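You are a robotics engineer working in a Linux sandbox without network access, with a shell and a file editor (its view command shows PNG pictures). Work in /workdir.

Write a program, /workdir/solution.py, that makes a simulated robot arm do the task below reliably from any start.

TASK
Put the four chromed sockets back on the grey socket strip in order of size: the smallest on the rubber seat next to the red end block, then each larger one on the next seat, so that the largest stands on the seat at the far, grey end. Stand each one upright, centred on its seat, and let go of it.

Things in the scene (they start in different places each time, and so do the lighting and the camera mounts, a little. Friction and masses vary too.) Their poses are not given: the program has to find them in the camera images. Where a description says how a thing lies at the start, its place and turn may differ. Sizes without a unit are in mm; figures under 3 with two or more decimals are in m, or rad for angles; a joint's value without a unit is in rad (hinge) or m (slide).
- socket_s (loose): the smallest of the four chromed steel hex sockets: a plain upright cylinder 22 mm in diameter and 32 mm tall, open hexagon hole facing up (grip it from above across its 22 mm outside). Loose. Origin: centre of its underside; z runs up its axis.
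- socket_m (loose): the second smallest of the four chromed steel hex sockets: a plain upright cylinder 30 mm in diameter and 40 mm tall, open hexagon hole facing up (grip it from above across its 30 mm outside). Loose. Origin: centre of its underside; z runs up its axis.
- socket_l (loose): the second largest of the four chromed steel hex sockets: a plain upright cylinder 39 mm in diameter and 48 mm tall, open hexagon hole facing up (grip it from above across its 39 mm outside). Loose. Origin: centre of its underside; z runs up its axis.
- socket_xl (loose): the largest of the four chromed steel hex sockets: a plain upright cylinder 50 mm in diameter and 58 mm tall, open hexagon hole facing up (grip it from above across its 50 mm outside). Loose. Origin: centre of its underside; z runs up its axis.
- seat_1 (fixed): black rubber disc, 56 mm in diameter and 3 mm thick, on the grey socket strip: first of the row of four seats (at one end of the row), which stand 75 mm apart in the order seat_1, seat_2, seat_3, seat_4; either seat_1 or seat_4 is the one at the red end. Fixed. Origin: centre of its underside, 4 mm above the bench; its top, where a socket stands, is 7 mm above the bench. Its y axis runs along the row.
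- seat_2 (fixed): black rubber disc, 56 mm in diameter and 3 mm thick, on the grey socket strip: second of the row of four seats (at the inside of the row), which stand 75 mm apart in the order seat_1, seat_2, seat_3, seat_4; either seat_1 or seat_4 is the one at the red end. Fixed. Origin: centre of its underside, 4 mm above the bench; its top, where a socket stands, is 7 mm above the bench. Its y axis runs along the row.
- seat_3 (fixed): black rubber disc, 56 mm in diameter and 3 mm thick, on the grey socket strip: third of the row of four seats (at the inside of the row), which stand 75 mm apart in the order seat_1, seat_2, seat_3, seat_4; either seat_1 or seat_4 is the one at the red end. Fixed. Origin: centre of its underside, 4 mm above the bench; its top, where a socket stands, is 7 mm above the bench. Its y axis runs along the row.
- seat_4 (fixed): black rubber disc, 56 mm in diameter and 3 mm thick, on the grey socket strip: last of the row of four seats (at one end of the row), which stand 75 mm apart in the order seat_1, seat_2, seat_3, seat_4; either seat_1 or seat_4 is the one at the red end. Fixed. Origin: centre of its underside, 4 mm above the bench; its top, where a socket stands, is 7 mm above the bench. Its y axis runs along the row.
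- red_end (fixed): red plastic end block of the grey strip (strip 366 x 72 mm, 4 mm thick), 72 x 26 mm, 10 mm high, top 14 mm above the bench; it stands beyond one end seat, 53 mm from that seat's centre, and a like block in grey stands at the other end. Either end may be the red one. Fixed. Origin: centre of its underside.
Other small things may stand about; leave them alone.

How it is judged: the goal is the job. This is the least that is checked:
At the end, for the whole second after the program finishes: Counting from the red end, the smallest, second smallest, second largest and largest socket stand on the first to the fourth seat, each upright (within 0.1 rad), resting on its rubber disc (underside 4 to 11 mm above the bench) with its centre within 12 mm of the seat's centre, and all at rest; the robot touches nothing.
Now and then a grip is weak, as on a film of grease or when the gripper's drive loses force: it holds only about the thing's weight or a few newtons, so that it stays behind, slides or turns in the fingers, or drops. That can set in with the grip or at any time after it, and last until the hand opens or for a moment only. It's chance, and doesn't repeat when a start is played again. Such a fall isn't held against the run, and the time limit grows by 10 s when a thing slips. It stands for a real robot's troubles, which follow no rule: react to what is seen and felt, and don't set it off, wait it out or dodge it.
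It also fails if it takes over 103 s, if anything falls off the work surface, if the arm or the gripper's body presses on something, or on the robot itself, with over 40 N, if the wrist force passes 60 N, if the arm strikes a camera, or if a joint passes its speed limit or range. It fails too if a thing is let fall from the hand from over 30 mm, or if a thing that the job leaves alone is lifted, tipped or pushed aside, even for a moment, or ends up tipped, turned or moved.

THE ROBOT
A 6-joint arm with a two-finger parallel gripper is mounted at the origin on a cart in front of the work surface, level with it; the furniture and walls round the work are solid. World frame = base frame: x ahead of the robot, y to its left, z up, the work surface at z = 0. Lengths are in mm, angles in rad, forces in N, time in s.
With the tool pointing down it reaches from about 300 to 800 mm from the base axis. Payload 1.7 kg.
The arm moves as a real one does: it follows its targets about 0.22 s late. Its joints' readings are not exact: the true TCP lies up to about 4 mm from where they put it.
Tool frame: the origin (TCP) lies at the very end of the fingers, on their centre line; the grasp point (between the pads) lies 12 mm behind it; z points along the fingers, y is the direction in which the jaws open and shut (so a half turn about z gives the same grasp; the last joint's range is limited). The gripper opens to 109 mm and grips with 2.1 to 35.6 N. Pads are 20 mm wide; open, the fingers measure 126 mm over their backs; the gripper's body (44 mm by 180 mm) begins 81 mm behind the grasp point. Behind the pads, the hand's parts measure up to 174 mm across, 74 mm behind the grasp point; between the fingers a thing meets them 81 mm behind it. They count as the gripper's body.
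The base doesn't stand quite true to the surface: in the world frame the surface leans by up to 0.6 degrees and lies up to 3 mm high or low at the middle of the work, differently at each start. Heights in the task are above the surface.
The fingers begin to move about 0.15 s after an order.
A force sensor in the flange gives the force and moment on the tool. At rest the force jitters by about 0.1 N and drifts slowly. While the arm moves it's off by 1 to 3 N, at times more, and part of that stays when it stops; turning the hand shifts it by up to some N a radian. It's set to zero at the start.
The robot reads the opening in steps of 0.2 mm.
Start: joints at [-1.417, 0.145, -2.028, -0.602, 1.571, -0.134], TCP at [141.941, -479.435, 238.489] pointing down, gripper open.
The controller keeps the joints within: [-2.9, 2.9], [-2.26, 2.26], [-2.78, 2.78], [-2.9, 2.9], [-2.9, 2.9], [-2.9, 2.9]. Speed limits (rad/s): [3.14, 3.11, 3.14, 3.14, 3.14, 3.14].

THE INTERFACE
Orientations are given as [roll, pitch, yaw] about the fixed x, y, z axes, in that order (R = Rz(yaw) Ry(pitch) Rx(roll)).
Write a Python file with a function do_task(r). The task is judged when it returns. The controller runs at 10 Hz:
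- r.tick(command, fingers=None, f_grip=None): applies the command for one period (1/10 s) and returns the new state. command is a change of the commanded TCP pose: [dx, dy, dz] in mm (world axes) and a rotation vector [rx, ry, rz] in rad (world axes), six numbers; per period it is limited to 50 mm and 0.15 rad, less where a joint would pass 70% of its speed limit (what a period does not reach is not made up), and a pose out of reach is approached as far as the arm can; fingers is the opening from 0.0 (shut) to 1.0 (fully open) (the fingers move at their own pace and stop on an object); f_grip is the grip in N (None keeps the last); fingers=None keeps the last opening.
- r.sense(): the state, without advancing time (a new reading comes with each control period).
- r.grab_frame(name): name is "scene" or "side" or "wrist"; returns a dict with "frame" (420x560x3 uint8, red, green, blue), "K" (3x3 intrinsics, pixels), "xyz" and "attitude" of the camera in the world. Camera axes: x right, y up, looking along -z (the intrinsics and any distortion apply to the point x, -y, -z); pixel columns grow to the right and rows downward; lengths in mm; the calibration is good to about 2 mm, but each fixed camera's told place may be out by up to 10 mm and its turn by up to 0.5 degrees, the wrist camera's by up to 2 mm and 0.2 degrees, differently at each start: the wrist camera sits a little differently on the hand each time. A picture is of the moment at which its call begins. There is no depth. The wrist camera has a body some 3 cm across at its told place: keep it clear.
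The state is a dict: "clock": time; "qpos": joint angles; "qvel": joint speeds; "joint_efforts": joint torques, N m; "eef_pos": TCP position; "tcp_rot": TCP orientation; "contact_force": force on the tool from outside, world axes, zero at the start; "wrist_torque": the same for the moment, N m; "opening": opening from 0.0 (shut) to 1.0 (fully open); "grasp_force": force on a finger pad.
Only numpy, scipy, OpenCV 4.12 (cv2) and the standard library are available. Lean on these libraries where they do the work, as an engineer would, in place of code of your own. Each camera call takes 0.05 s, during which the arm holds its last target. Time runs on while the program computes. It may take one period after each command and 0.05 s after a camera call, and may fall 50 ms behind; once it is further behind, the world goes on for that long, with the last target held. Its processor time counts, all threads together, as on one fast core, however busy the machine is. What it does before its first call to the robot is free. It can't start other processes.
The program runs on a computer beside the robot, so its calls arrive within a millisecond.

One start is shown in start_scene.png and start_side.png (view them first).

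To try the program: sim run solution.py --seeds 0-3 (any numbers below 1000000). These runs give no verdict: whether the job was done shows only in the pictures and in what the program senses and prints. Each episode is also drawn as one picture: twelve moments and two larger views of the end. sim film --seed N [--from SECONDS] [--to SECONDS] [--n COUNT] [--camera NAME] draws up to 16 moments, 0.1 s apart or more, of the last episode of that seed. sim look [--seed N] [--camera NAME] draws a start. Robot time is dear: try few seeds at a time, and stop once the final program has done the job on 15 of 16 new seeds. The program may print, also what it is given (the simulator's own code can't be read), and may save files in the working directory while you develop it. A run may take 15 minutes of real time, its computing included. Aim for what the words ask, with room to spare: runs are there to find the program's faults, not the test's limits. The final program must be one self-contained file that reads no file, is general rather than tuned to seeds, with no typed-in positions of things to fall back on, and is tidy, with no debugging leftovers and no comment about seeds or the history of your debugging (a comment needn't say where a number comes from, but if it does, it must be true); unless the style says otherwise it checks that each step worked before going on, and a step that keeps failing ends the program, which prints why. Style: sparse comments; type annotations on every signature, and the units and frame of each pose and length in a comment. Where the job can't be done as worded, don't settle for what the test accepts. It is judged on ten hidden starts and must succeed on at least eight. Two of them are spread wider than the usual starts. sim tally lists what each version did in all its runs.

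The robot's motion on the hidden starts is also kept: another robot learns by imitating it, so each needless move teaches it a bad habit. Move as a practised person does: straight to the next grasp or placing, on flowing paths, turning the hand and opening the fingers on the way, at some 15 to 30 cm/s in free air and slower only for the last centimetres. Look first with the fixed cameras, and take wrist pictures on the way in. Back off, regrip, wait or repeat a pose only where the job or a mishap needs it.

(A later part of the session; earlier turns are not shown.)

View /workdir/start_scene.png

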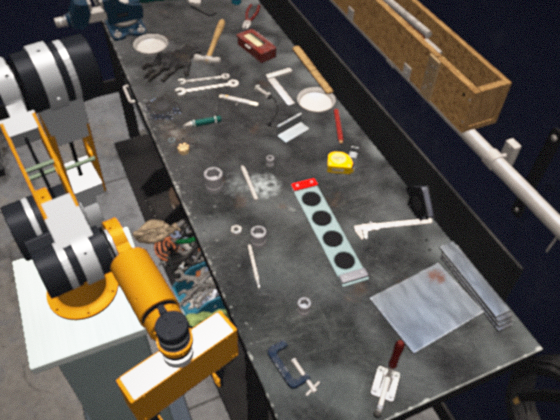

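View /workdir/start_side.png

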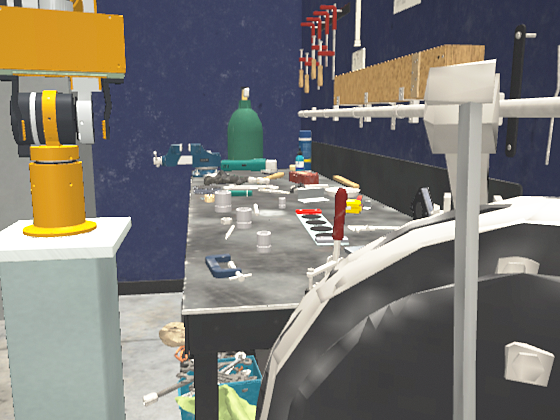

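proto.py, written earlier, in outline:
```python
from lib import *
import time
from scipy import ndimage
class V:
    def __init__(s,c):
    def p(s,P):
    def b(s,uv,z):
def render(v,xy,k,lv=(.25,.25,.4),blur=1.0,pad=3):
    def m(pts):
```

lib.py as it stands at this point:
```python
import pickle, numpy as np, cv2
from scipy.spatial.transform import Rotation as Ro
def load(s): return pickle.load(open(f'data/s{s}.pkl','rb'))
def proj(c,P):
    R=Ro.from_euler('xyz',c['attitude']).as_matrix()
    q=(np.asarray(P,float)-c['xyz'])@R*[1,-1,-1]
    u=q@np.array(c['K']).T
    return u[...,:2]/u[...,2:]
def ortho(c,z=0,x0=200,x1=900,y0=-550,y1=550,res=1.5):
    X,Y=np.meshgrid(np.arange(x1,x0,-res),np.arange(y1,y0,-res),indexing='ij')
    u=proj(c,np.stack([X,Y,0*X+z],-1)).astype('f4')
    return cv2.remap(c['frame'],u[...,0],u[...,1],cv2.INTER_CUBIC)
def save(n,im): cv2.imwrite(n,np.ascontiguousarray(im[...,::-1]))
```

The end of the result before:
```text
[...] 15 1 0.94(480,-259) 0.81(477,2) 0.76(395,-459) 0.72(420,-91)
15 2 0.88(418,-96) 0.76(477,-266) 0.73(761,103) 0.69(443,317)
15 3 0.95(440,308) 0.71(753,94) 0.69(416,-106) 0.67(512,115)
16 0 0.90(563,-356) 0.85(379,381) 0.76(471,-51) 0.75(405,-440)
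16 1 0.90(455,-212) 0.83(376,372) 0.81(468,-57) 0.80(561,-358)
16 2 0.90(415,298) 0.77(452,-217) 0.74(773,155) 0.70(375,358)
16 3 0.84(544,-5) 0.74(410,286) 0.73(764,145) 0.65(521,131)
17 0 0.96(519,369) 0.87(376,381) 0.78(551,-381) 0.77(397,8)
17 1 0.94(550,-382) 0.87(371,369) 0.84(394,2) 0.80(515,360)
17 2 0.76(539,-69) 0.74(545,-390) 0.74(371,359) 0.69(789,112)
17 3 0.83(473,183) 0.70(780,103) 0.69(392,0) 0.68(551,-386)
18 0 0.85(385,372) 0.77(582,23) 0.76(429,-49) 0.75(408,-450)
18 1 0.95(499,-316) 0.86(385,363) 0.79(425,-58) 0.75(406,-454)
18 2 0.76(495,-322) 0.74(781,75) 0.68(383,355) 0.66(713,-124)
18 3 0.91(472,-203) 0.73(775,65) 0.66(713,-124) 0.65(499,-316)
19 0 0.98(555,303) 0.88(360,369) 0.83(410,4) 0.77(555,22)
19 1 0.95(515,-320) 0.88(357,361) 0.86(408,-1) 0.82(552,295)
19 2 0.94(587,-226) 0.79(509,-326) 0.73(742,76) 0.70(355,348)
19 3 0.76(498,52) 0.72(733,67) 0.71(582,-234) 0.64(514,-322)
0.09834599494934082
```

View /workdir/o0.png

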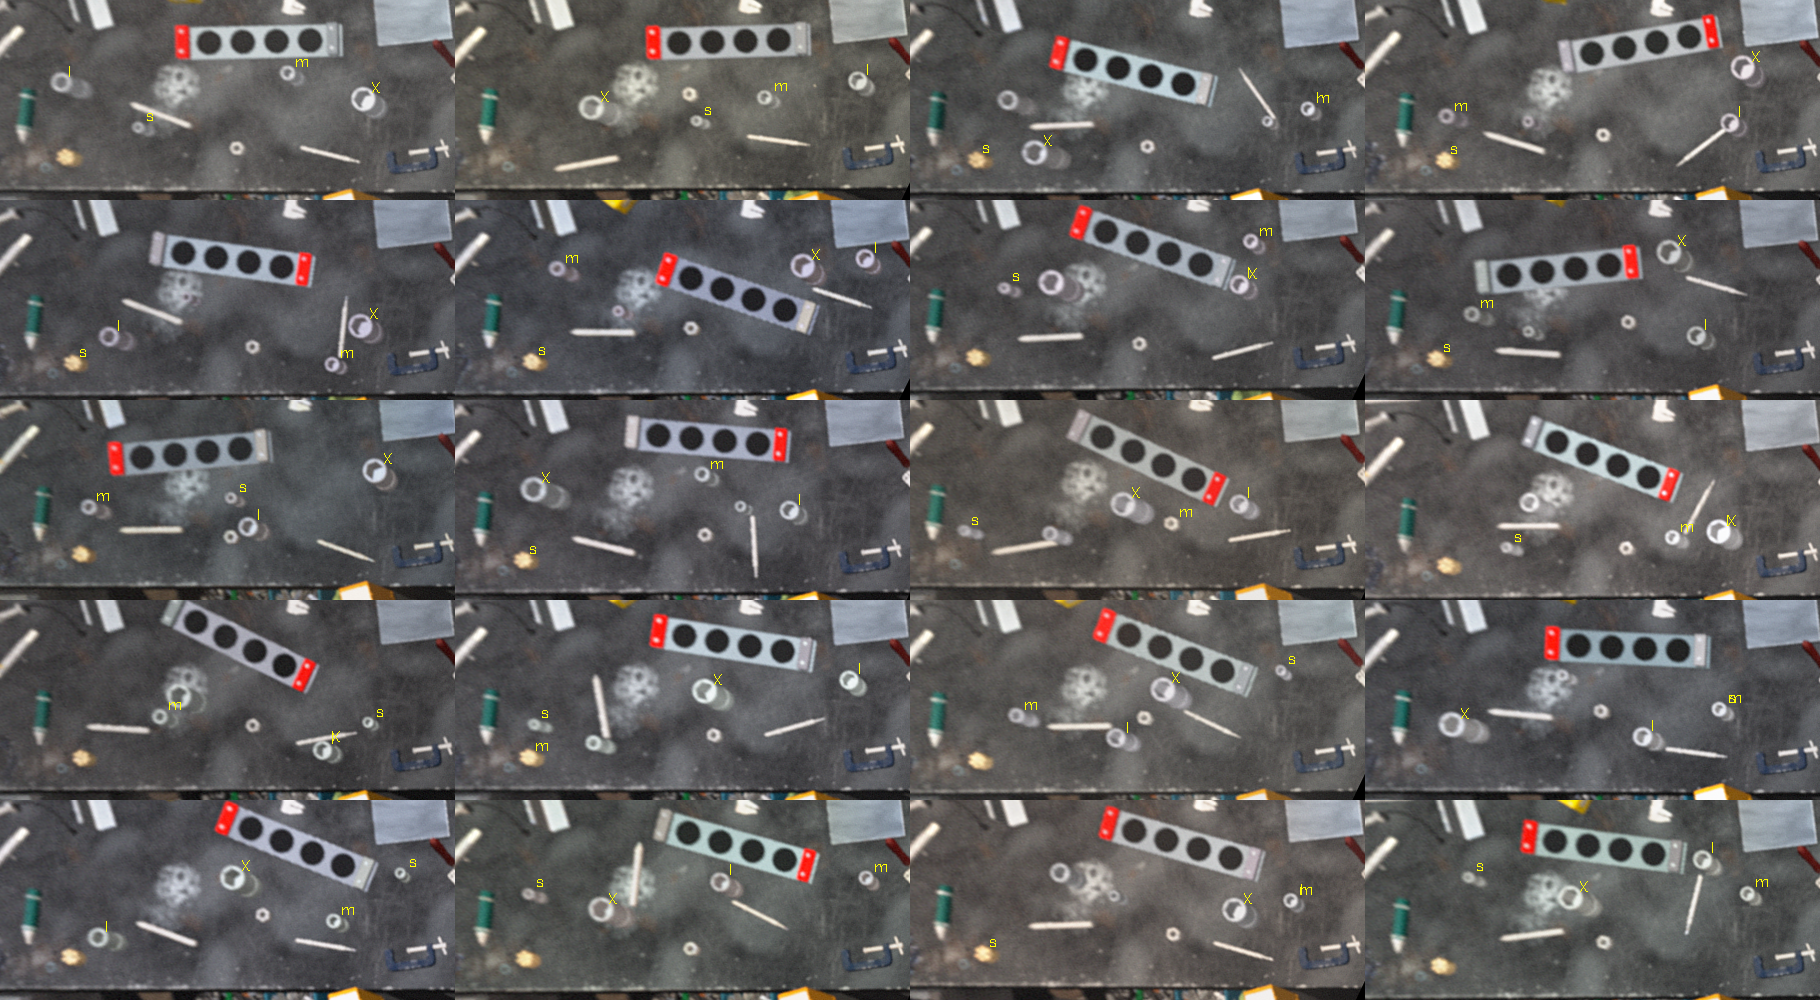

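```bash
cd /workdir; cat > gt.py <<'E'
GT={0:[(444,226),(561,-110),(536,379),(496,-288)],1:[(456,-3),(507,-162),(539,-369),(478,203)],2:[(455,-260),(481,-353),(498,296),(381,226)],
3:[(455,165),(464,342),(448,-286),(564,-319)],4:[(512,100),(359,-208),(417,272),(439,-282)],5:[(478,165),(569,296),(588,-386),(568,-253)],
6:[(531,322),(629,-229),(532,-207),(536,195)],7:[(435,168),(470,285),(419,-212),(597,-158)],8:[(509,19),(484,326),(440,-32),(558,-311)],
9:[(490,-103),(556,-23),(474,-219),(517,329)],10:[(436,414),(428,212),(488,-208),(486,38)],11:[(398,218),(418,-154),(495,160),(425,-268)],
12:[(453,-284),(464,169),(389,-194),(505,115)],13:[(451,357),(407,218),(541,-351),(514,-42)],14:[(569,-289),(466,287),(413,57),(518,-48)],
15:[(560,90),(480,-259),(418,-96),(440,308)],16:[(563,-356),(455,-212),(415,298),(544,-5)],17:[(519,369),(550,-382),(539,-69),(473,183)],
18:[(530,100),(499,-316),(575,210),(472,-203)],19:[(555,303),(515,-320),(587,-226),(498,52)]}
E
python3 - <<'E'
from proto import *
from gt import GT
rows=[]
for k in range(4):
  for half in (range(10),range(10,20)):
    row=[]
    for s in half:
        d=load(s); v=V(d['scene']); u=v.p([*GT[s][k],S[k][1]]).astype(int)
        f=((d['scene']['frame'].astype(int)+d['scene2']['frame'])//2).astype('u1')
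        im=cv2.resize(f[u[1]-14:u[1]+22,u[0]-18:u[0]+18],None,fx=5,fy=5,interpolation=cv2.INTER_CUBIC); cv2.circle(im,(92,72),2,(255,0,0),-1); row.append(im)
    rows.append(np.hstack(row))
save('o0.png',np.vstack(rows))
E
```

View /workdir/o0.png

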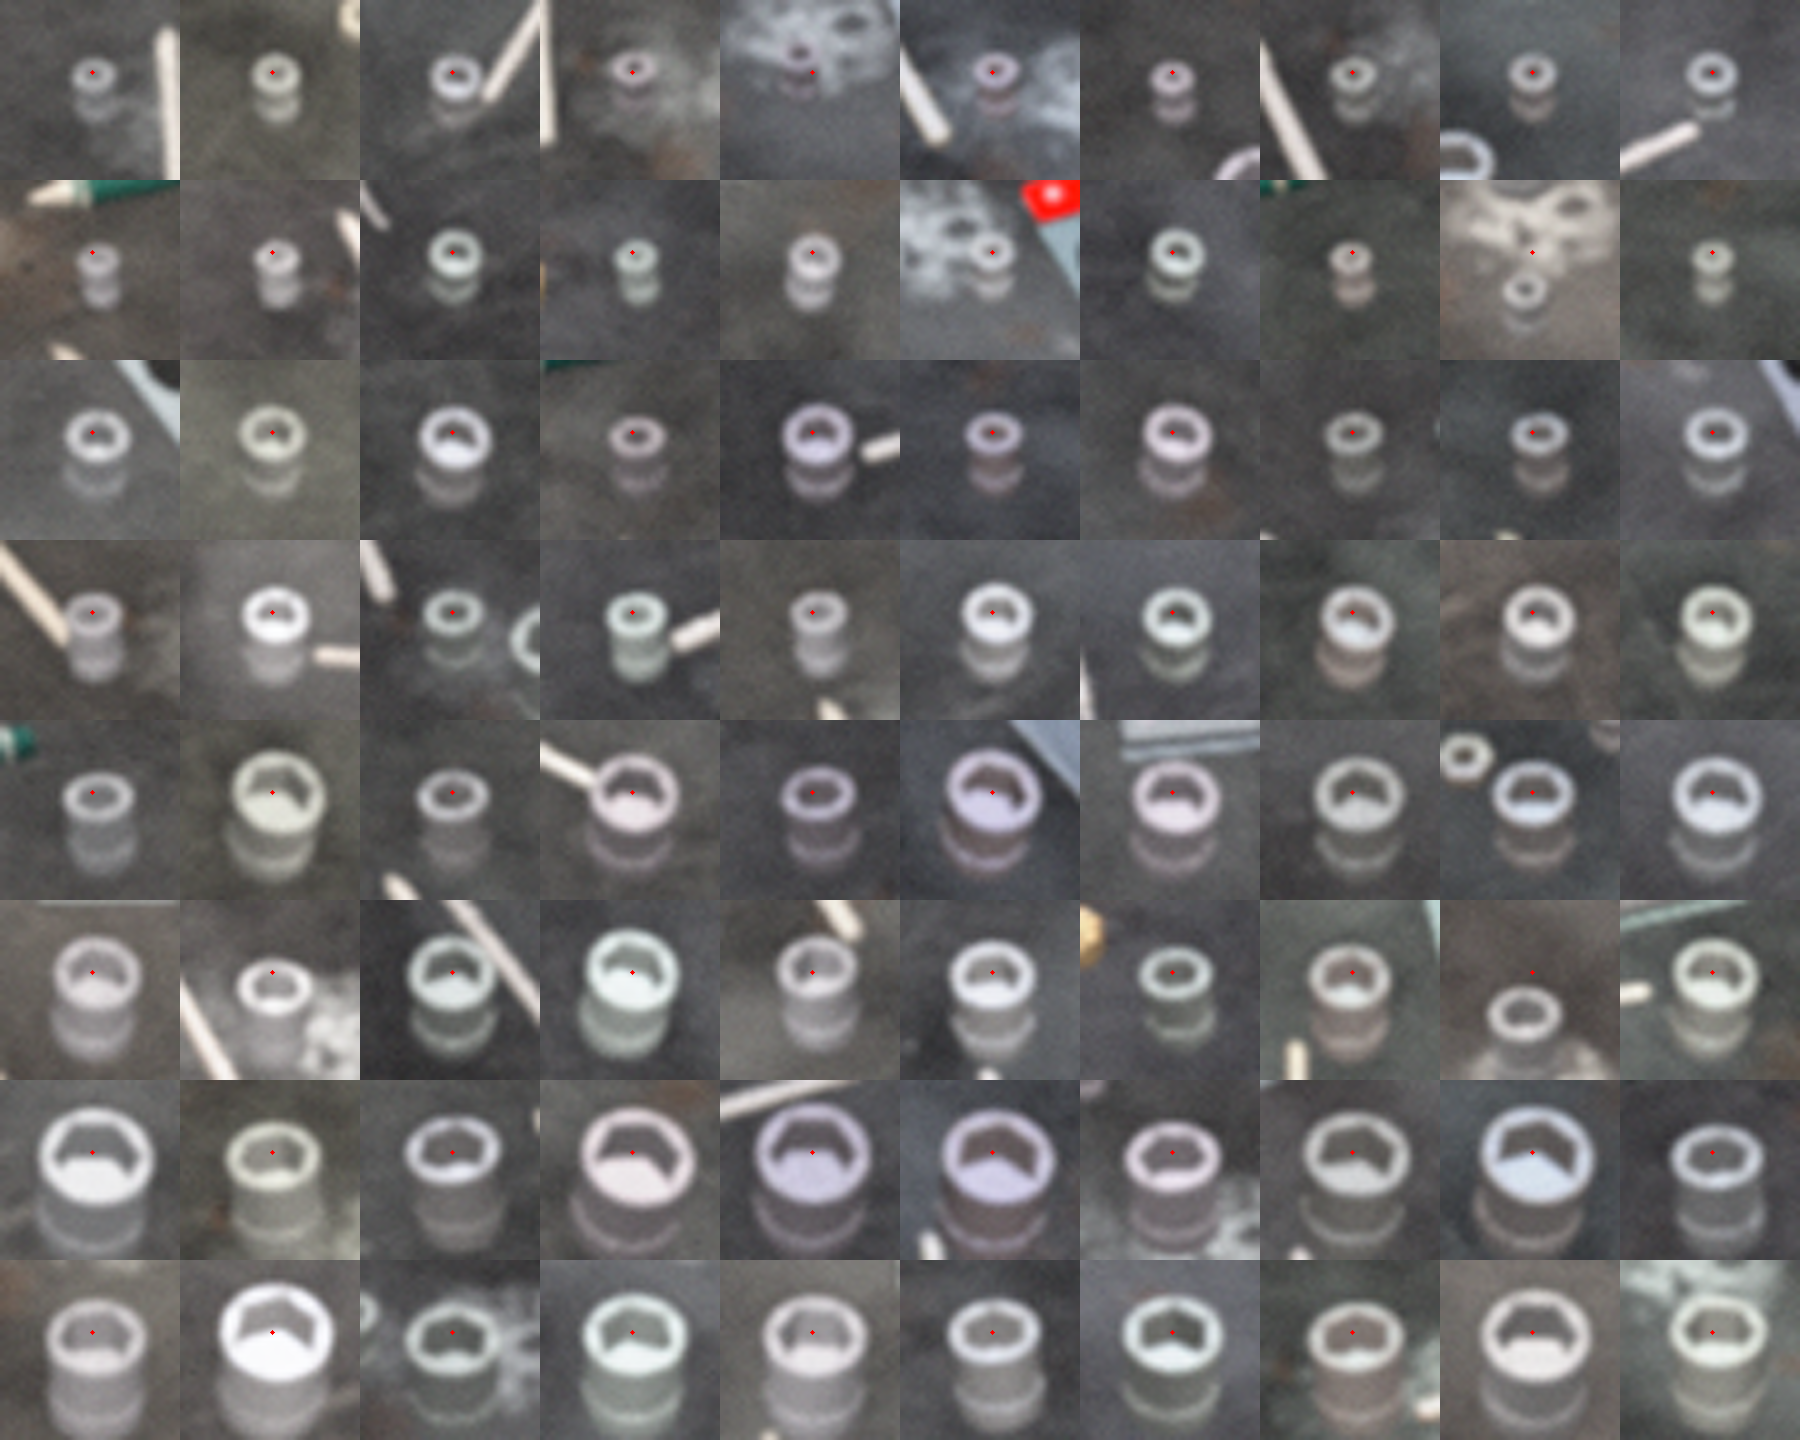

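```bash
cd /workdir; cat > proto2.py <<'E'
from proto import *
from gt import GT
import itertools,sys
from multiprocessing import Pool
cv2.setNumThreads(1)
GT[18][0]=(515,72);GT[18][2]=(560,170);GT[11][2]=(492,146)
def render(v,xy,k,P):
    pad=4
    D,h=S[k]; ring=lambda r,z:v.p(C*r+[*xy,z])
    out=np.vstack([ring(D/2,0),ring(D/2,h)]); lo=np.floor(out.min(0))-pad; w,hh=(np.ceil(out.max(0))+pad-lo+1).astype(int)
    def m(*pts):
        im=np.zeros((hh*4,w*4),'u1'); cv2.fillConvexPoly(im,cv2.convexHull(np.round(((np.vstack(pts)-lo+.5)*4-.5)*16).astype('i4')),1,8,4); return im>0
    im=np.zeros((hh*4,w*4),'f4'); im[m(out)]=P['wall']
    im[m(ring(D/2,P['bz']*h),ring(D/2,h))]=P['wall']+P['band']
    im[m(ring(D/2,P['bz']*h+3),ring(D/2,h))]=P['wall']
    im[m(ring(D/2,h))]=1
    im[m(ring(P['hole']*D,h))&~m(ring(P['hole']*D,h-P['dep']*h))]=P['wall']
    T=cv2.GaussianBlur(cv2.resize(im,(w,hh),interpolation=cv2.INTER_AREA),(0,0),P['blur'])
    T=T-cv2.GaussianBlur(T,(0,0),P['hp'])
    M=cv2.GaussianBlur(cv2.resize(m(out).astype('f4'),(w,hh),interpolation=cv2.INTER_AREA),(0,0),1)>P['mt']
    return T,M.astype('f4'),v.p([*xy,h])-lo
def detect(v,k,P):
    res=[]; g=v.g-cv2.GaussianBlur(v.g,(0,0),P['hp'])
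    for x in np.arange(370,750,120):
      for y in np.arange(-420,500,120):
        T,W,an=render(v,(x,y),k,P); h=S[k][1]
        cs=v.p([[x+a,y+b,h] for a in(-65,65) for b in(-65,65)])-an
        lo=np.maximum(cs.min(0).astype(int),0); hi=cs.max(0).astype(int)+T.shape[::-1]+1
        M=cv2.matchTemplate(g[lo[1]:hi[1],lo[0]:hi[0]],T,cv2.TM_CCOEFF_NORMED,mask=W)
        pk=(M==cv2.dilate(M,np.ones((5,5))))&(M>.35)
        for r,c in zip(*np.nonzero(pk[1:-1,1:-1])):
            Q=v.b(lo+an+[c+1,r+1],h)
            if max(abs(Q[0]-x),abs(Q[1]-y))<63: res.append((M[r+1,c+1],Q))
    res.sort(key=lambda a:-a[0]); return res
D={s:load(s) for s in GT}
def one(a):
    s,P=a; d=D[s]; v=V(d['scene']); v.g=((d['scene']['frame'].astype('f4')+d['scene2']['frame'])/2).mean(2); o=[]
    for k in range(4):
        r=detect(v,k,P); t=max([a for a,Q in r if np.hypot(*(Q[:2]-GT[s][k]))<22]+[0]); f=max([(a,tuple(Q[:2].astype(int))) for a,Q in r if np.hypot(*(Q[:2]-GT[s][k]))>=22])
        o.append((t,f[0],*f[1]))
    return o
if __name__=='__main__':
  pool=Pool(4)
  def ev(P):
    o=np.array(pool.map(one,[(s,P) for s in GT])); return np.tanh((o[...,0]-o[...,1])/.1).mean(),o
  P=dict(wall=.15,band=.3,bz=.25,hole=.375,dep=.4,blur=1.0,hp=2.5,mt=.2)
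  st=dict(wall=.08,band=.15,bz=.04,hole=.02,dep=.05,blur=.15,hp=.6,mt=.12)
  b,o=ev(P);print(b)
  for it in range(3):
    for k in P:
      for sg in(1,-1):
        Q=dict(P);Q[k]+=sg*st[k]
        if Q[k]<=0: continue
        c,oo=ev(Q)
        if c>b: b,o,P=c,oo,Q;break
    print(b,P)
  for s in GT: print(s,'  '.join('%.2f/%.2f(%d,%d)'%tuple(x) for x in o[s]))
E
time python3 proto2.py
```

```text
0.6086988161809269
0.9441063758779581 {'wall': 0.22999999999999998, 'band': 0.44999999999999996, 'bz': 0.29, 'hole': 0.355, 'dep': 0.45, 'blur': 0.85, 'hp': 1.9, 'mt': 0.2}
multiprocessing.pool.RemoteTraceback: 
"""
Traceback (most recent call last):
  File "/workdir/proto2.py", line 39, in one
    r=detect(v,k,P); t=max([a for a,Q in r if np.hypot(*(Q[:2]-GT[s][k]))<22]+[0]); f=max([(a,tuple(Q[:2].astype(int))) for a,Q in r if np.hypot(*(Q[:2]-GT[s][k]))>=22])
                                                                                      ~~~^^^^^^^^^^^^^^^^^^^^^^^^^^^^^^^^^^^^^^^^^^^^^^^^^^^^^^^^^^^^^^^^^^^^^^^^^^^^^^^^
ValueError: max() iterable argument is empty
"""

The above exception was the direct cause of the following exception:

Traceback (most recent call last):
  File "/workdir/proto2.py", line 54, in <module>
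    c,oo=ev(Q)
         ~~^^^
  File "/workdir/proto2.py", line 45, in ev
    o=np.array(pool.map(one,[(s,P) for s in GT])); return np.tanh((o[...,0]-o[...,1])/.1).mean(),o
               ~~~~~~~~^^^^^^^^^^^^^^^^^^^^^^^^^
ValueError: max() iterable argument is empty

real	0m54.365s
user	3m0.988s
sys	0m0.931s
```

```bash
cd /workdir; sed -i 's/>=22\])$/>=22]+[(.35,(0,0))])/; s/P=dict(wall=.15.*/P=dict(wall=.23,band=.45,bz=.29,hole=.355,dep=.45,blur=.85,hp=1.9,mt=.2)/; s/for it in range(3)/for it in range(1)/' proto2.py; python3 proto2.py
```

```text
0.9441063758779581
0.9775788522960618 {'wall': 0.31, 'band': 0.6, 'bz': 0.32999999999999996, 'hole': 0.355, 'dep': 0.5, 'blur': 0.7, 'hp': 1.2999999999999998, 'mt': 0.2}
0 0.80/0.54(396,7)  0.83/0.63(395,0)  0.78/0.46(672,287)  0.92/0.38(719,-159)
1 0.80/0.54(760,439)  0.79/0.65(514,5)  0.83/0.44(552,108)  0.92/0.39(671,268)
2 0.80/0.60(401,3)  0.91/0.63(398,-2)  0.86/0.47(668,291)  0.84/0.39(713,-154)
3 0.74/0.63(426,1)  0.81/0.60(424,-2)  0.88/0.46(664,269)  0.81/0.40(406,-282)
4 0.69/0.60(399,-28)  0.87/0.56(397,-34)  0.89/0.47(410,241)  0.81/0.43(709,-159)
5 0.71/0.55(747,433)  0.83/0.64(439,0)  0.89/0.46(662,272)  0.84/0.39(711,-167)
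6 0.84/0.52(408,22)  0.83/0.62(405,16)  0.88/0.47(550,124)  0.84/0.39(725,-149)
7 0.81/0.52(453,-52)  0.82/0.63(451,-58)  0.86/0.43(667,279)  0.85/0.38(699,-144)
8 0.84/0.58(421,19)  0.86/0.55(418,13)  0.82/0.48(680,262)  0.86/0.39(726,-171)
9 0.81/0.61(426,-24)  0.82/0.56(423,-30)  0.78/0.48(773,118)  0.91/0.42(503,288)
10 0.69/0.60(361,433)  0.80/0.61(447,-54)  0.87/0.48(554,122)  0.85/0.37(678,283)
11 0.83/0.58(396,-47)  0.79/0.59(533,105)  0.80/0.46(651,262)  0.86/0.37(702,-171)
12 0.89/0.59(446,-31)  0.87/0.57(551,105)  0.84/0.45(669,265)  0.78/0.36(704,-148)
13 0.82/0.59(425,-42)  0.79/0.58(423,-48)  0.80/0.45(671,275)  0.88/0.41(718,-164)
14 0.86/0.51(756,459)  0.85/0.65(461,4)  0.90/0.47(405,31)  0.87/0.37(717,-148)
15 0.75/0.53(425,268)  0.82/0.62(477,2)  0.77/0.44(762,98)  0.83/0.41(711,-171)
16 0.81/0.60(471,-51)  0.87/0.64(468,-57)  0.84/0.44(406,265)  0.86/0.42(526,-36)
17 0.80/0.56(759,451)  0.88/0.64(394,2)  0.90/0.45(669,287)  0.84/0.40(718,-156)
18 0.76/0.62(428,-52)  0.89/0.59(425,-58)  0.71/0.46(556,106)  0.78/0.36(725,-163)
19 0.80/0.59(410,1)  0.87/0.50(408,-5)  0.81/0.49(742,71)  0.81/0.38(701,-163)
```

```bash
cd /workdir; cat > vis.py <<'E'
from __future__ import annotations

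from dataclasses import dataclass
from typing import Any

import cv2
import numpy as np
from scipy import ndimage
from scipy.spatial.transform import Rotation

Array = np.ndarray
cv2.setNumThreads(1)
SEAT_RADIUS, SEAT_TOP, SEAT_PITCH = 28.0, 7.0, 75.0
RED_TOP, RED_TO_SEAT, RED_AREA = 14.0, 53.0, 72.0 * 26.0
ANGLES = np.linspace(0, 2 * np.pi, 72, endpoint=False)
CIRCLE = np.c_[np.cos(ANGLES), np.sin(ANGLES), np.zeros_like(ANGLES)]
HAND_ROW = 335

class View:
    def __init__(self, shot: dict[str, Any]) -> None:
        self.rgb = np.asarray(shot["frame"], np.float32)
        self.grey = cv2.transform(self.rgb, np.full((1, 3), 1 / 3))
        self.eye = np.asarray(shot["xyz"], float)
        axes = Rotation.from_euler("xyz", shot["attitude"]).as_matrix() * [1, -1, -1]
        self.to_image = np.asarray(shot["K"]) @ axes.T
        self.focal = shot["K"][0][0]

    def project(self, points: Array) -> Array:
        uvw = (np.asarray(points) - self.eye) @ self.to_image.T
        return uvw[..., :2] / np.maximum(uvw[..., 2:], 1e-6)

    def ground(self, pixel: Array, z: float) -> Array:
        ray = np.linalg.solve(self.to_image, [*pixel, 1.0])
        return self.eye + ray * (z - self.eye[2]) / ray[2]

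    def plan(self, image: Array, corner: Array, step: float, shape: tuple[int, int]) -> Array:
        grid = np.c_[[0, step, 0], [step, 0, 0], corner - self.eye]
        return cv2.warpPerspective(image, self.to_image @ grid, shape[::-1],
                                   flags=cv2.INTER_LINEAR | cv2.WARP_INVERSE_MAP, borderMode=cv2.BORDER_REPLICATE)

def find_seats(view: View) -> Array | None:
    step, shape = 2.0, (330, 650)
    corner = np.array([240.0, -650.0, SEAT_TOP])
    rgb = view.plan(view.rgb, corner, step, shape)
    radii = step * np.hypot(*np.mgrid[-18:19, -18:19])
    inside, around = radii < SEAT_RADIUS - 2, abs(radii - SEAT_RADIUS - 4) < 3
    disc = cv2.filter2D(rgb.mean(2), -1, around / around.sum() - inside / inside.sum())
    red = rgb[..., 0] > 1.8 * rgb[..., 1:].max(2) + 20
    _, _, stats, centres = cv2.connectedComponentsWithStats(red.astype(np.uint8))
    turns = np.radians(np.arange(0, 360, 1.0))
    rows = np.c_[np.cos(turns), np.sin(turns)][:, None] * (RED_TO_SEAT + SEAT_PITCH * np.arange(4))[:, None]
    shifts = np.mgrid[-8:9:2, -8:9:2].reshape(2, -1).T
    best, seats = 15.0, None
    for area, centre in zip(stats[1:, cv2.CC_STAT_AREA] * step**2, centres[1:]):
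        if not 0.5 < area / RED_AREA < 2:
            continue
        block = view.ground(view.project(corner + [*centre[::-1] * step, 0]), RED_TOP)[:2]
        trials = (block + shifts[:, None, None] + rows).reshape(-1, 4, 2)
        contrast = ndimage.map_coordinates(disc, ((trials - corner[:2]) / step).T, order=1)
        score = (contrast.mean(0) + contrast.min(0)) / 2
        if score.max() > best:
            best, seats = score.max(), np.c_[trials[score.argmax()], np.full(4, SEAT_TOP)]
    return seats,best

def fit_rim(view, guess, radius, sign, search):
    """sign=+1 bright inside"""
    step = max(radius / 14, 0.8 * np.linalg.norm(guess - view.eye) / view.focal)
    k = int(radius / step) + 3
    n = int(search / step) + k
    corner = guess - [n * step, n * step, 0]
    patch = cv2.GaussianBlur(view.plan(view.grey, corner, step, (2 * n + 1,) * 2), (0, 0), 0.8)
    slope = np.dstack(np.gradient(patch))
    slope /= np.linalg.norm(slope, axis=2, keepdims=True) + 5
    offsets = np.dstack(np.mgrid[-k:k + 1, -k:k + 1])
    radii = np.linalg.norm(offsets, axis=2, keepdims=True) + 1e-9
    band = np.exp(-(radii - radius / step) ** 2)
    votes = cv2.matchTemplate(slope, (-sign * offsets / radii * band / band.sum()).astype(np.float32), cv2.TM_CCORR)
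    best=None
    for _ in range(3):
        _, vote, _, (col, row) = cv2.minMaxLoc(votes)
        if vote<0.3: break
        cv2.circle(votes,(col,row),k//2,0,-1)
        centre, size = corner + [(row + k) * step, (col + k) * step, 0], radius
        pixel = np.linalg.norm(centre - view.eye) / view.focal
        for span in (2.0*step+.04*radius, 2 * pixel):
            rr = size + np.linspace(-span, span, 21)
            uv = view.project(centre + CIRCLE[:, None] * rr[:, None]).astype(np.float32)
            prof = cv2.remap(view.grey, uv, None, cv2.INTER_CUBIC, borderMode=cv2.BORDER_REPLICATE)
            drop = -sign * ndimage.gaussian_filter1d(prof, 0.6*pixel/(rr[1]-rr[0]), order=1, mode='nearest') * pixel/(rr[1]-rr[0])
            w = np.maximum(drop - 0.6 * drop.max(1, keepdims=True), 0)+1e-9
            edge = w @ rr / w.sum(1)
            seen = (drop.max(1) > 8) & ((uv > 1) & (uv < [558, HAND_ROW])).all((1, 2))
            basis = np.c_[CIRCLE[:, :2], np.ones(len(CIRCLE))]
            weight = seen * 1.0
            for tol in (2,1,.5,.5):
                fit = np.linalg.lstsq(basis * weight[:, None], edge * weight, rcond=None)[0]
                miss = abs(edge - basis @ fit) / pixel
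                weight = seen / (1 + (miss / tol) ** 2)
            centre, size = centre + [*fit[:2], 0], fit[2]
        share = (seen & (miss < 0.4)).mean()
        if size>0 and (best is None or share>best[0]): best=(share,vote,size,centre,view.eye + (centre - view.eye) * radius / size, np.median(miss[seen]) if seen.any() else 9)
    return best
E
cat > t1.py <<'E'
from lib import *; from vis import *; from gt import GT; import time
np.set_printoptions(precision=1,suppress=True)
S=[(22,32),(30,40),(39,48),(50,58)]
for s in range(20):
    t=time.time();a,b=find_seats(View(load(s)['scene'])); print(s,a[0],a[3],round(b),round(time.time()-t,3))
for s in (4,10):
    log,pics,ex=pickle.load(open(f'data/w{s}.pkl','rb')); seats,_=find_seats(View(load(s)['scene']))
    T=[(np.array([*GT[s][k],S[k][1]],float),S[k][0]/2,1) for k in range(4)]+[(p,28,-1) for p in seats]+[(np.array([*{4:(399,-15),10:(453,-35)}[s],32.]),11,1)]
    for g,r,sg in T:
        print('--',s,g,r)
        for c,st in pics[:18]:
            v=View(c);u=v.project(g)
            if not(0<u[0]<560 and 0<u[1]<340): continue
            t=time.time();b=fit_rim(v,g,r,sg,30)
            if b: print('  share %.2f vote %.2f r %.2f'%b[:3],b[3],b[4],'med %.2f'%b[5],u,'%.3f'%(time.time()-t))
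            else: print('  none',u)
E
python3 t1.py
```

```text
0 [642.4  86.8   7. ] [ 646.3 -138.2    7. ] 122 0.041
1 [639.5  54.2   7. ] [ 647.4 -170.7    7. ] 119 0.044
2 [604.  164.7   7. ] [549.6 -53.6   7. ] 138 0.043
3 [ 656.5 -172.9    7. ] [617.4  48.7   7. ] 126 0.043
4 [587.  -76.6   7. ] [618.4 146.2   7. ] 124 0.043
5 [562.4  27.1   7. ] [ 489.1 -185.7    7. ] 115 0.044
6 [665.2 116.1   7. ] [592.  -96.6   7. ] 111 0.042
7 [592.5  11.9   7. ] [569.  235.7   7. ] 112 0.042
8 [608.6 239.2   7. ] [628.2  15.1   7. ] 95 0.042
9 [ 638.6 -124.7    7. ] [658.2  99.4   7. ] 118 0.043
10 [560.6 -78.1   7. ] [655.6 125.9   7. ] 103 0.046
11 [563.9 -83.3   7. ] [644.5 126.8   7. ] 140 0.042
12 [587.9 -82.5   7. ] [690.1 117.9   7. ] 116 0.043
13 [657.8  43.1   7. ] [ 622.6 -179.1    7. ] 140 0.047
14 [659.2  66.4   7. ] [ 578.5 -143.7    7. ] 111 0.039
15 [636.8  79.7   7. ] [ 625.  -144.9    7. ] 112 0.043
16 [674.7  -5.8   7. ] [ 590.4 -214.4    7. ] 128 0.039
17 [ 603.3 -182.7    7. ] [665.4  33.5   7. ] 132 0.043
18 [669.   52.8   7. ] [ 607.  -163.5    7. ] 119 0.039
19 [644.7 132.1   7. ] [617.3 -91.2   7. ] 121 0.043
-- 4 [512. 100.  32.] 11.0
  share 0.32 vote 0.77 r 10.57 [517.9 113.9  32. ] [519.6 122.9  19.6] med 0.06 [243.4 327. ] 0.009
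  share 0.83 vote 0.70 r 11.22 [519.8 114.6  32. ] [518.9 112.   37.9] med 0.08 [239.3 244.5] 0.004
  share 0.85 vote 0.73 r 11.15 [521.5 114.6  32. ] [520.9 114.   36.2] med 0.10 [239.3 152.1] 0.005
  share 1.00 vote 0.78 r 11.14 [522.9 114.4  32. ] [522.3 114.8  35.8] med 0.08 [236.2  57.9] 0.004
  share 1.00 vote 0.82 r 11.17 [523.1 113.7  32. ] [523.  114.6  36.4] med 0.06 [280.3  23.7] 0.005
  share 0.99 vote 0.78 r 11.15 [521.1 112.8  32. ] [521.5 112.3  35.4] med 0.09 [330.5 159.9] 0.005
  share 0.85 vote 0.84 r 11.21 [519.5 112.   32. ] [520.8 109.7  36.7] med 0.12 [373.7 257.6] 0.004
-- 4 [ 359. -208.   40.] 15.0
  share 0.78 vote 0.87 r 15.42 [ 364.5 -212.1   40. ] [ 363.8 -218.2   48.8] med 0.05 [234.  327.9] 0.004
  share 0.78 vote 0.59 r 15.35 [ 365.5 -215.    40. ] [ 367.7 -218.4   46.9] med 0.13 [376.6 280.8] 0.005
  share 0.54 vote 0.41 r 14.40 [ 374.3 -226.6   40. ] [ 370.1 -221.6   27.7] med 0.13 [398.2 271. ] 0.004
  share 0.75 vote 0.62 r 15.44 [ 366.1 -215.7   40. ] [ 369.2 -218.7   48.4] med 0.05 [402.5 243.6] 0.004
  share 1.00 vote 0.87 r 15.42 [ 367.2 -215.9   40. ] [ 370.2 -217.3   48.1] med 0.05 [408.3 186.5] 0.004
  share 1.00 vote 0.88 r 15.37 [ 368.8 -216.3   40. ] [ 371.3 -215.7   47.1] med 0.05 [417.2 100.7] 0.004
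-- 4 [417. 272.  48.] 19.5
  share 0.65 vote 0.86 r 19.89 [427.6 268.8  48. ] [428.5 265.   53.6] med 0.06 [338.5 329.4] 0.004
  share 1.00 vote 0.86 r 19.85 [429.1 268.6  48. ] [429.8 266.5  53.1] med 0.05 [341.9 255.1] 0.003
  share 1.00 vote 0.86 r 19.83 [430.2 268.5  48. ] [430.9 267.5  52.8] med 0.05 [345.1 190.5] 0.003
  share 1.00 vote 0.86 r 19.80 [430.8 268.5  48. ] [431.5 268.2  52.3] med 0.07 [347.  147.9] 0.003
  share 1.00 vote 0.87 r 19.78 [431.  268.4  48. ] [431.6 268.3  52.1] med 0.07 [347.5 136.2] 0.004
  share 1.00 vote 0.86 r 19.80 [430.8 268.3  48. ] [431.6 268.   52.4] med 0.06 [354.2 151.1] 0.004
  share 1.00 vote 0.87 r 19.81 [429.3 267.7  48. ] [430.6 266.2  52.2] med 0.04 [391.5 242.3] 0.003
-- 4 [ 439. -282.   58.] 25.0
  share 0.62 vote 0.55 r 23.61 [ 418.5 -304.5   58. ] [ 431.5 -291.6   38.4] med 0.13 [ 11.8 283.6] 0.004
  share 0.65 vote 0.52 r 25.44 [ 445.  -282.8   58. ] [ 443.1 -285.4   63.3] med 0.08 [157.7 265.4] 0.004
  share 1.00 vote 0.85 r 25.44 [ 445.7 -285.6   58. ] [ 446.  -286.9   62.8] med 0.06 [298.2 211.5] 0.003
  share 1.00 vote 0.85 r 25.45 [ 445.8 -286.    58. ] [ 446.3 -287.1   62.9] med 0.06 [319.5 200.3] 0.003
  share 1.00 vote 0.86 r 25.40 [ 446.4 -286.1   58. ] [ 446.9 -286.6   62.4] med 0.07 [321.9 167.4] 0.003
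  share 1.00 vote 0.85 r 25.38 [ 447.6 -286.4   58. ] [ 448.  -286.1   62.1] med 0.06 [324.5  98.6] 0.003
-- 4 [587.  -76.6   7. ] 28
  share 0.74 vote 0.70 r 27.94 [594.8 -78.4   7. ] [595.1 -78.    6.3] med 0.17 [175.9 299. ] 0.003
  share 0.82 vote 0.77 r 27.72 [596.2 -78.4   7. ] [597.4 -77.3   3.7] med 0.13 [170.8 235.5] 0.003
  share 0.99 vote 0.90 r 27.64 [597.8 -78.5   7. ] [599.4 -78.1   2.8] med 0.10 [163.9 152.2] 0.003
  share 1.00 vote 0.90 r 27.70 [599.6 -78.4   7. ] [600.9 -79.    3.4] med 0.11 [153.9  51.3] 0.003
  share 0.57 vote 0.64 r 27.56 [599.3 -80.4   7. ] [599.4 -81.6   2.7] med 0.11 [278.5  18.2] 0.004
-- 4 [597.5  -2.3   7. ] 28
  share 0.61 vote 0.51 r 28.03 [606.1  -4.    7. ] [606.   -4.2   7.3] med 0.11 [166.8 299.8] 0.003
  share 0.88 vote 0.84 r 27.72 [607.5  -3.9   7. ] [608.9  -2.8   3.7] med 0.12 [160.1 225.1] 0.002
  share 1.00 vote 0.90 r 27.64 [609.2  -3.8   7. ] [611.   -3.7   2.7] med 0.10 [150.4 135.1] 0.002
  share 0.81 vote 0.83 r 27.72 [610.8  -3.8   7. ] [612.2  -4.5   3.7] med 0.11 [144.8  34.9] 0.002
  share 0.62 vote 0.66 r 27.59 [610.4  -5.2   7. ] [611.2  -6.4   2.7] med 0.11 [219.3  22.3] 0.004
  share 1.00 vote 0.90 r 27.55 [609.   -6.1   7. ] [609.3  -6.2   2.6] med 0.10 [265.1 123.5] 0.003
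-- 4 [607.9  71.9   7. ] 28
  share 0.46 vote 0.35 r 28.53 [617.9  70.1   7. ] [615.3  66.8  13.1] med 0.11 [156.6 290.4] 0.003
  share 1.00 vote 0.89 r 27.75 [618.9  70.7   7. ] [620.2  71.5   4. ] med 0.12 [147.2 209.6] 0.003
  share 1.00 vote 0.90 r 27.65 [620.5  70.8   7. ] [622.3  70.8   2.9] med 0.09 [141.8 119.9] 0.002
  share 0.75 vote 0.75 r 27.72 [621.8  70.8   7. ] [623.3  70.    3.6] med 0.12 [132.3  29.1] 0.003
  share 1.00 vote 0.90 r 27.53 [620.1  69.1   7. ] [621.2  69.1   2.2] med 0.12 [210.6 122.2] 0.003
  share 1.00 vote 0.89 r 27.60 [618.6  68.3   7. ] [619.   69.4   3.1] med 0.13 [253.6 214.7] 0.002
-- 4 [618.4 146.2   7. ] 28
  share 0.40 vote 0.41 r 28.25 [627.9 145.5   7. ] [626.5 144.1   9.9] med 0.25 [144.4 276.3] 0.003
  share 1.00 vote 0.90 r 27.68 [630.1 145.2   7. ] [631.9 146.1   3.2] med 0.10 [139.2 195.4] 0.003
  share 1.00 vote 0.89 r 27.64 [631.5 145.3   7. ] [633.6 145.2   2.7] med 0.09 [130.  114.8] 0.003
  share 1.00 vote 0.90 r 27.66 [632.5 145.4   7. ] [634.4 144.6   3. ] med 0.12 [120.6  44.2] 0.003
  share 1.00 vote 0.90 r 27.60 [631.7 144.6   7. ] [633.4 144.2   2.5] med 0.11 [158.3  89.9] 0.003
  share 1.00 vote 0.90 r 27.62 [629.7 143.6   7. ] [630.8 144.6   3.1] med 0.12 [203.  209.4] 0.003
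  share 0.64 vote 0.49 r 27.98 [628.6 142.5   7. ] [628.6 142.7   6.8] med 0.13 [243.5 294.5] 0.004
-- 4 [399. -15.  32.] 11
  share 0.54 vote 0.43 r 13.18 [415.5 -30.1  32. ] [425.4 -57.   82. ] med 0.36 [354.3 301.5] 0.004
  share 0.60 vote 0.40 r 13.05 [417.2 -25.5  32. ] [426.4 -38.3  79.5] med 0.33 [359.7 220.4] 0.004
  share 0.54 vote 0.40 r 13.01 [418.8 -20.5  32. ] [427.2 -20.   78.8] med 0.38 [364.1 121.6] 0.004
  share 0.32 vote 0.38 r 13.01 [420.3 -15.7  32. ] [428.6  -2.3  79.2] med 0.42 [373.8   9.8] 0.005
  share 0.50 vote 0.44 r 12.79 [427.1 -21.9  32. ] [449.6 -19.6  66.3] med 0.40 [546.5 105.3] 0.004
-- 10 [436. 414.  32.] 11.0
  share 1.00 vote 0.85 r 11.09 [426.3 390.   32. ] [426.6 388.6  34.4] med 0.08 [316.6 321.9] 0.003
  share 1.00 vote 0.85 r 11.08 [426.9 389.8  32. ] [427.3 388.8  34.2] med 0.11 [317.3 290.2] 0.003
  share 1.00 vote 0.85 r 11.05 [427.1 389.7  32. ] [427.4 389.1  33.4] med 0.09 [317.5 281.4] 0.003
  share 0.74 vote 0.65 r 11.00 [427.  389.7  32. ] [427.  389.7  32. ] med 0.13 [322.8 293.5] 0.004
-- 10 [428. 212.  40.] 15.0
  share 0.90 vote 0.77 r 15.04 [419.1 194.7  40. ] [419.2 194.4  40.8] med 0.08 [328.6 270. ] 0.004
  share 0.89 vote 0.78 r 14.95 [420.4 194.5  40. ] [420.3 194.6  39.1] med 0.07 [331.5 190. ] 0.003
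  share 0.97 vote 0.87 r 14.94 [421.5 194.4  40. ] [421.2 194.3  38.8] med 0.10 [334.1 119.8] 0.004
  share 0.99 vote 0.87 r 14.95 [422.1 194.3  40. ] [421.9 194.2  39.1] med 0.06 [335.6  73.3] 0.003
  share 1.00 vote 0.87 r 14.97 [422.3 194.3  40. ] [422.2 194.2  39.4] med 0.07 [336.   60.6] 0.004
  share 1.00 vote 0.87 r 14.98 [422.1 194.2  40. ] [422.  194.2  39.6] med 0.08 [343.2  76.2] 0.003
  share 0.86 vote 0.79 r 14.98 [420.7 193.7  40. ] [420.5 193.7  39.6] med 0.11 [381.4 170.7] 0.003
  share 0.89 vote 0.78 r 15.12 [418.7 193.1  40. ] [419.7 192.1  42. ] med 0.10 [427.  295.1] 0.004
-- 10 [ 488. -208.   48.] 19.5
  none [114.  320.2]
  share 1.00 vote 0.85 r 19.48 [ 481.4 -220.2   48. ] [ 481.4 -220.    47.7] med 0.07 [244.8 283.3] 0.003
  share 1.00 vote 0.85 r 19.46 [ 481.7 -220.5   48. ] [ 481.7 -220.2   47.4] med 0.06 [263.8 274.7] 0.003
  share 1.00 vote 0.85 r 19.43 [ 482.3 -220.4   48. ] [ 482.3 -220.    46.9] med 0.08 [264.2 246.8] 0.004
  share 1.00 vote 0.85 r 19.32 [ 483.3 -220.2   48. ] [ 483.4 -219.7   45.3] med 0.07 [263.8 188.3] 0.004
  share 1.00 vote 0.86 r 19.26 [ 484.8 -220.    48. ] [ 484.9 -220.3   44.4] med 0.08 [263.2 100.2] 0.003
-- 10 [486.  38.  58.] 25.0
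  share 1.00 vote 0.85 r 24.99 [477.3  22.5  58. ] [477.3  22.5  57.9] med 0.08 [267.2 284.5] 0.003
  share 0.99 vote 0.86 r 24.92 [478.9  22.5  58. ] [478.9  22.7  57.1] med 0.09 [264.4 186.6] 0.003
  share 1.00 vote 0.87 r 24.84 [480.5  22.6  58. ] [480.6  22.3  56.2] med 0.09 [266.1  75.3] 0.003
  share 0.82 vote 0.78 r 24.98 [480.5  21.4  58. ] [480.5  21.3  57.8] med 0.06 [380.5  69. ] 0.003
  share 1.00 vote 0.87 r 25.00 [479.2  20.4  58. ] [479.2  20.4  58. ] med 0.07 [430.3 186.8] 0.003
-- 10 [560.6 -78.1   7. ] 28
  share 0.94 vote 0.88 r 27.80 [550.9 -93.1   7. ] [551.4 -91.9   4.7] med 0.13 [200.1 297.8] 0.003
  share 1.00 vote 0.88 r 27.65 [552.3 -92.9   7. ] [553.3 -91.6   2.8] med 0.10 [196.3 234.1] 0.002
  share 1.00 vote 0.88 r 27.59 [553.9 -92.6   7. ] [555.1 -92.4   2.1] med 0.10 [191.1 150.7] 0.003
  share 0.82 vote 0.79 r 27.60 [555.6 -92.2   7. ] [556.8 -93.3   2.2] med 0.08 [183.   49.5] 0.003
  share 0.43 vote 0.62 r 27.52 [555.8 -93.9   7. ] [555.3 -95.5   2.3] med 0.10 [315.   15.9] 0.003
-- 10 [592.3 -10.1   7. ] 28
  share 0.85 vote 0.71 r 27.90 [582.6 -24.3   7. ] [583.  -23.6   5.8] med 0.15 [171.  293.4] 0.003
  share 0.99 vote 0.89 r 27.72 [584.2 -24.    7. ] [585.3 -23.1   3.7] med 0.11 [164.5 217.9] 0.003
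  share 1.00 vote 0.88 r 27.63 [585.8 -23.6   7. ] [587.3 -23.7   2.6] med 0.08 [155.1 126.8] 0.002
  share 0.57 vote 0.61 r 27.71 [587.3 -23.3   7. ] [588.5 -24.3   3.5] med 0.09 [149.8  25.3] 0.003
  share 0.40 vote 0.61 r 27.34 [587.1 -24.3   7. ] [587.9 -26.6   0.1] med 0.06 [225.7  11. ] 0.003
  share 1.00 vote 0.88 r 27.53 [585.8 -25.7   7. ] [585.8 -26.1   2.4] med 0.11 [271.8 113.2] 0.003
-- 10 [624.   57.9   7. ] 28
  share 0.65 vote 0.63 r 27.74 [614.3  44.5   7. ] [615.6  45.9   3.9] med 0.13 [140.5 278.6] 0.003
  share 1.00 vote 0.88 r 27.73 [616.  45.   7.] [617.4  45.6   3.8] med 0.12 [130.  196.1] 0.003
  share 1.00 vote 0.88 r 27.70 [617.6  45.3   7. ] [619.2  45.    3.4] med 0.08 [123.5 104.5] 0.003
  share 0.46 vote 0.61 r 27.88 [618.7  45.3   7. ] [619.3  44.9   5.6] med 0.09 [112.6  11.6] 0.004
  share 1.00 vote 0.88 r 27.59 [617.3  43.8   7. ] [618.2  43.4   2.7] med 0.11 [189.9 104.3] 0.003
  share 1.00 vote 0.88 r 27.57 [615.9  42.8   7. ] [616.4  43.5   2.7] med 0.10 [233.9 198.4] 0.003
-- 10 [655.6 125.9   7. ] 28
  share 0.25 vote 0.50 r 26.71 [643.5 112.6   7. ] [651.6 123.2  -8.8] med 0.11 [118.7 333.7] 0.003
  share 0.68 vote 0.69 r 28.14 [646. 114.   7.] [645.1 113.4   8.7] med 0.11 [107.3 258.7] 0.003
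  share 0.97 vote 0.88 r 27.80 [647.8 113.9   7. ] [649.  114.2   4.7] med 0.11 [100.  175.4] 0.003
  share 1.00 vote 0.88 r 27.76 [649.1 114.1   7. ] [650.6 113.8   4.2] med 0.13 [88.2 92.3] 0.003
  share 0.51 vote 0.61 r 27.93 [649.9 114.1   7. ] [650.4 113.8   6.1] med 0.09 [75.9 19.1] 0.004
  share 1.00 vote 0.88 r 27.71 [649.3 113.4   7. ] [650.7 112.8   3.8] med 0.11 [112.7  64.8] 0.003
  share 1.00 vote 0.88 r 27.64 [647.5 112.3   7. ] [648.7 112.9   3.3] med 0.13 [158.3 186.7] 0.003
  share 0.76 vote 0.70 r 27.67 [646.  111.1   7. ] [646.7 112.5   3.8] med 0.18 [200.5 273.7] 0.003
-- 10 [453. -35.  32.] 11
  share 0.61 vote 0.46 r 13.03 [452.  -56.7  32. ] [455.7 -77.9  79.2] med 0.36 [301.1 283.5] 0.003
  share 0.57 vote 0.49 r 12.89 [453.7 -51.7  32. ] [456.9 -59.9  76.3] med 0.38 [302.9 199.8] 0.004
  share 0.47 vote 0.52 r 12.81 [455.  -46.2  32. ] [457.6 -42.1  74.9] med 0.40 [303.   97.7] 0.004
  share 0.38 vote 0.54 r 12.61 [463.4 -47.   32. ] [479.2 -41.7  63.2] med 0.49 [473.9  74.8] 0.004
```

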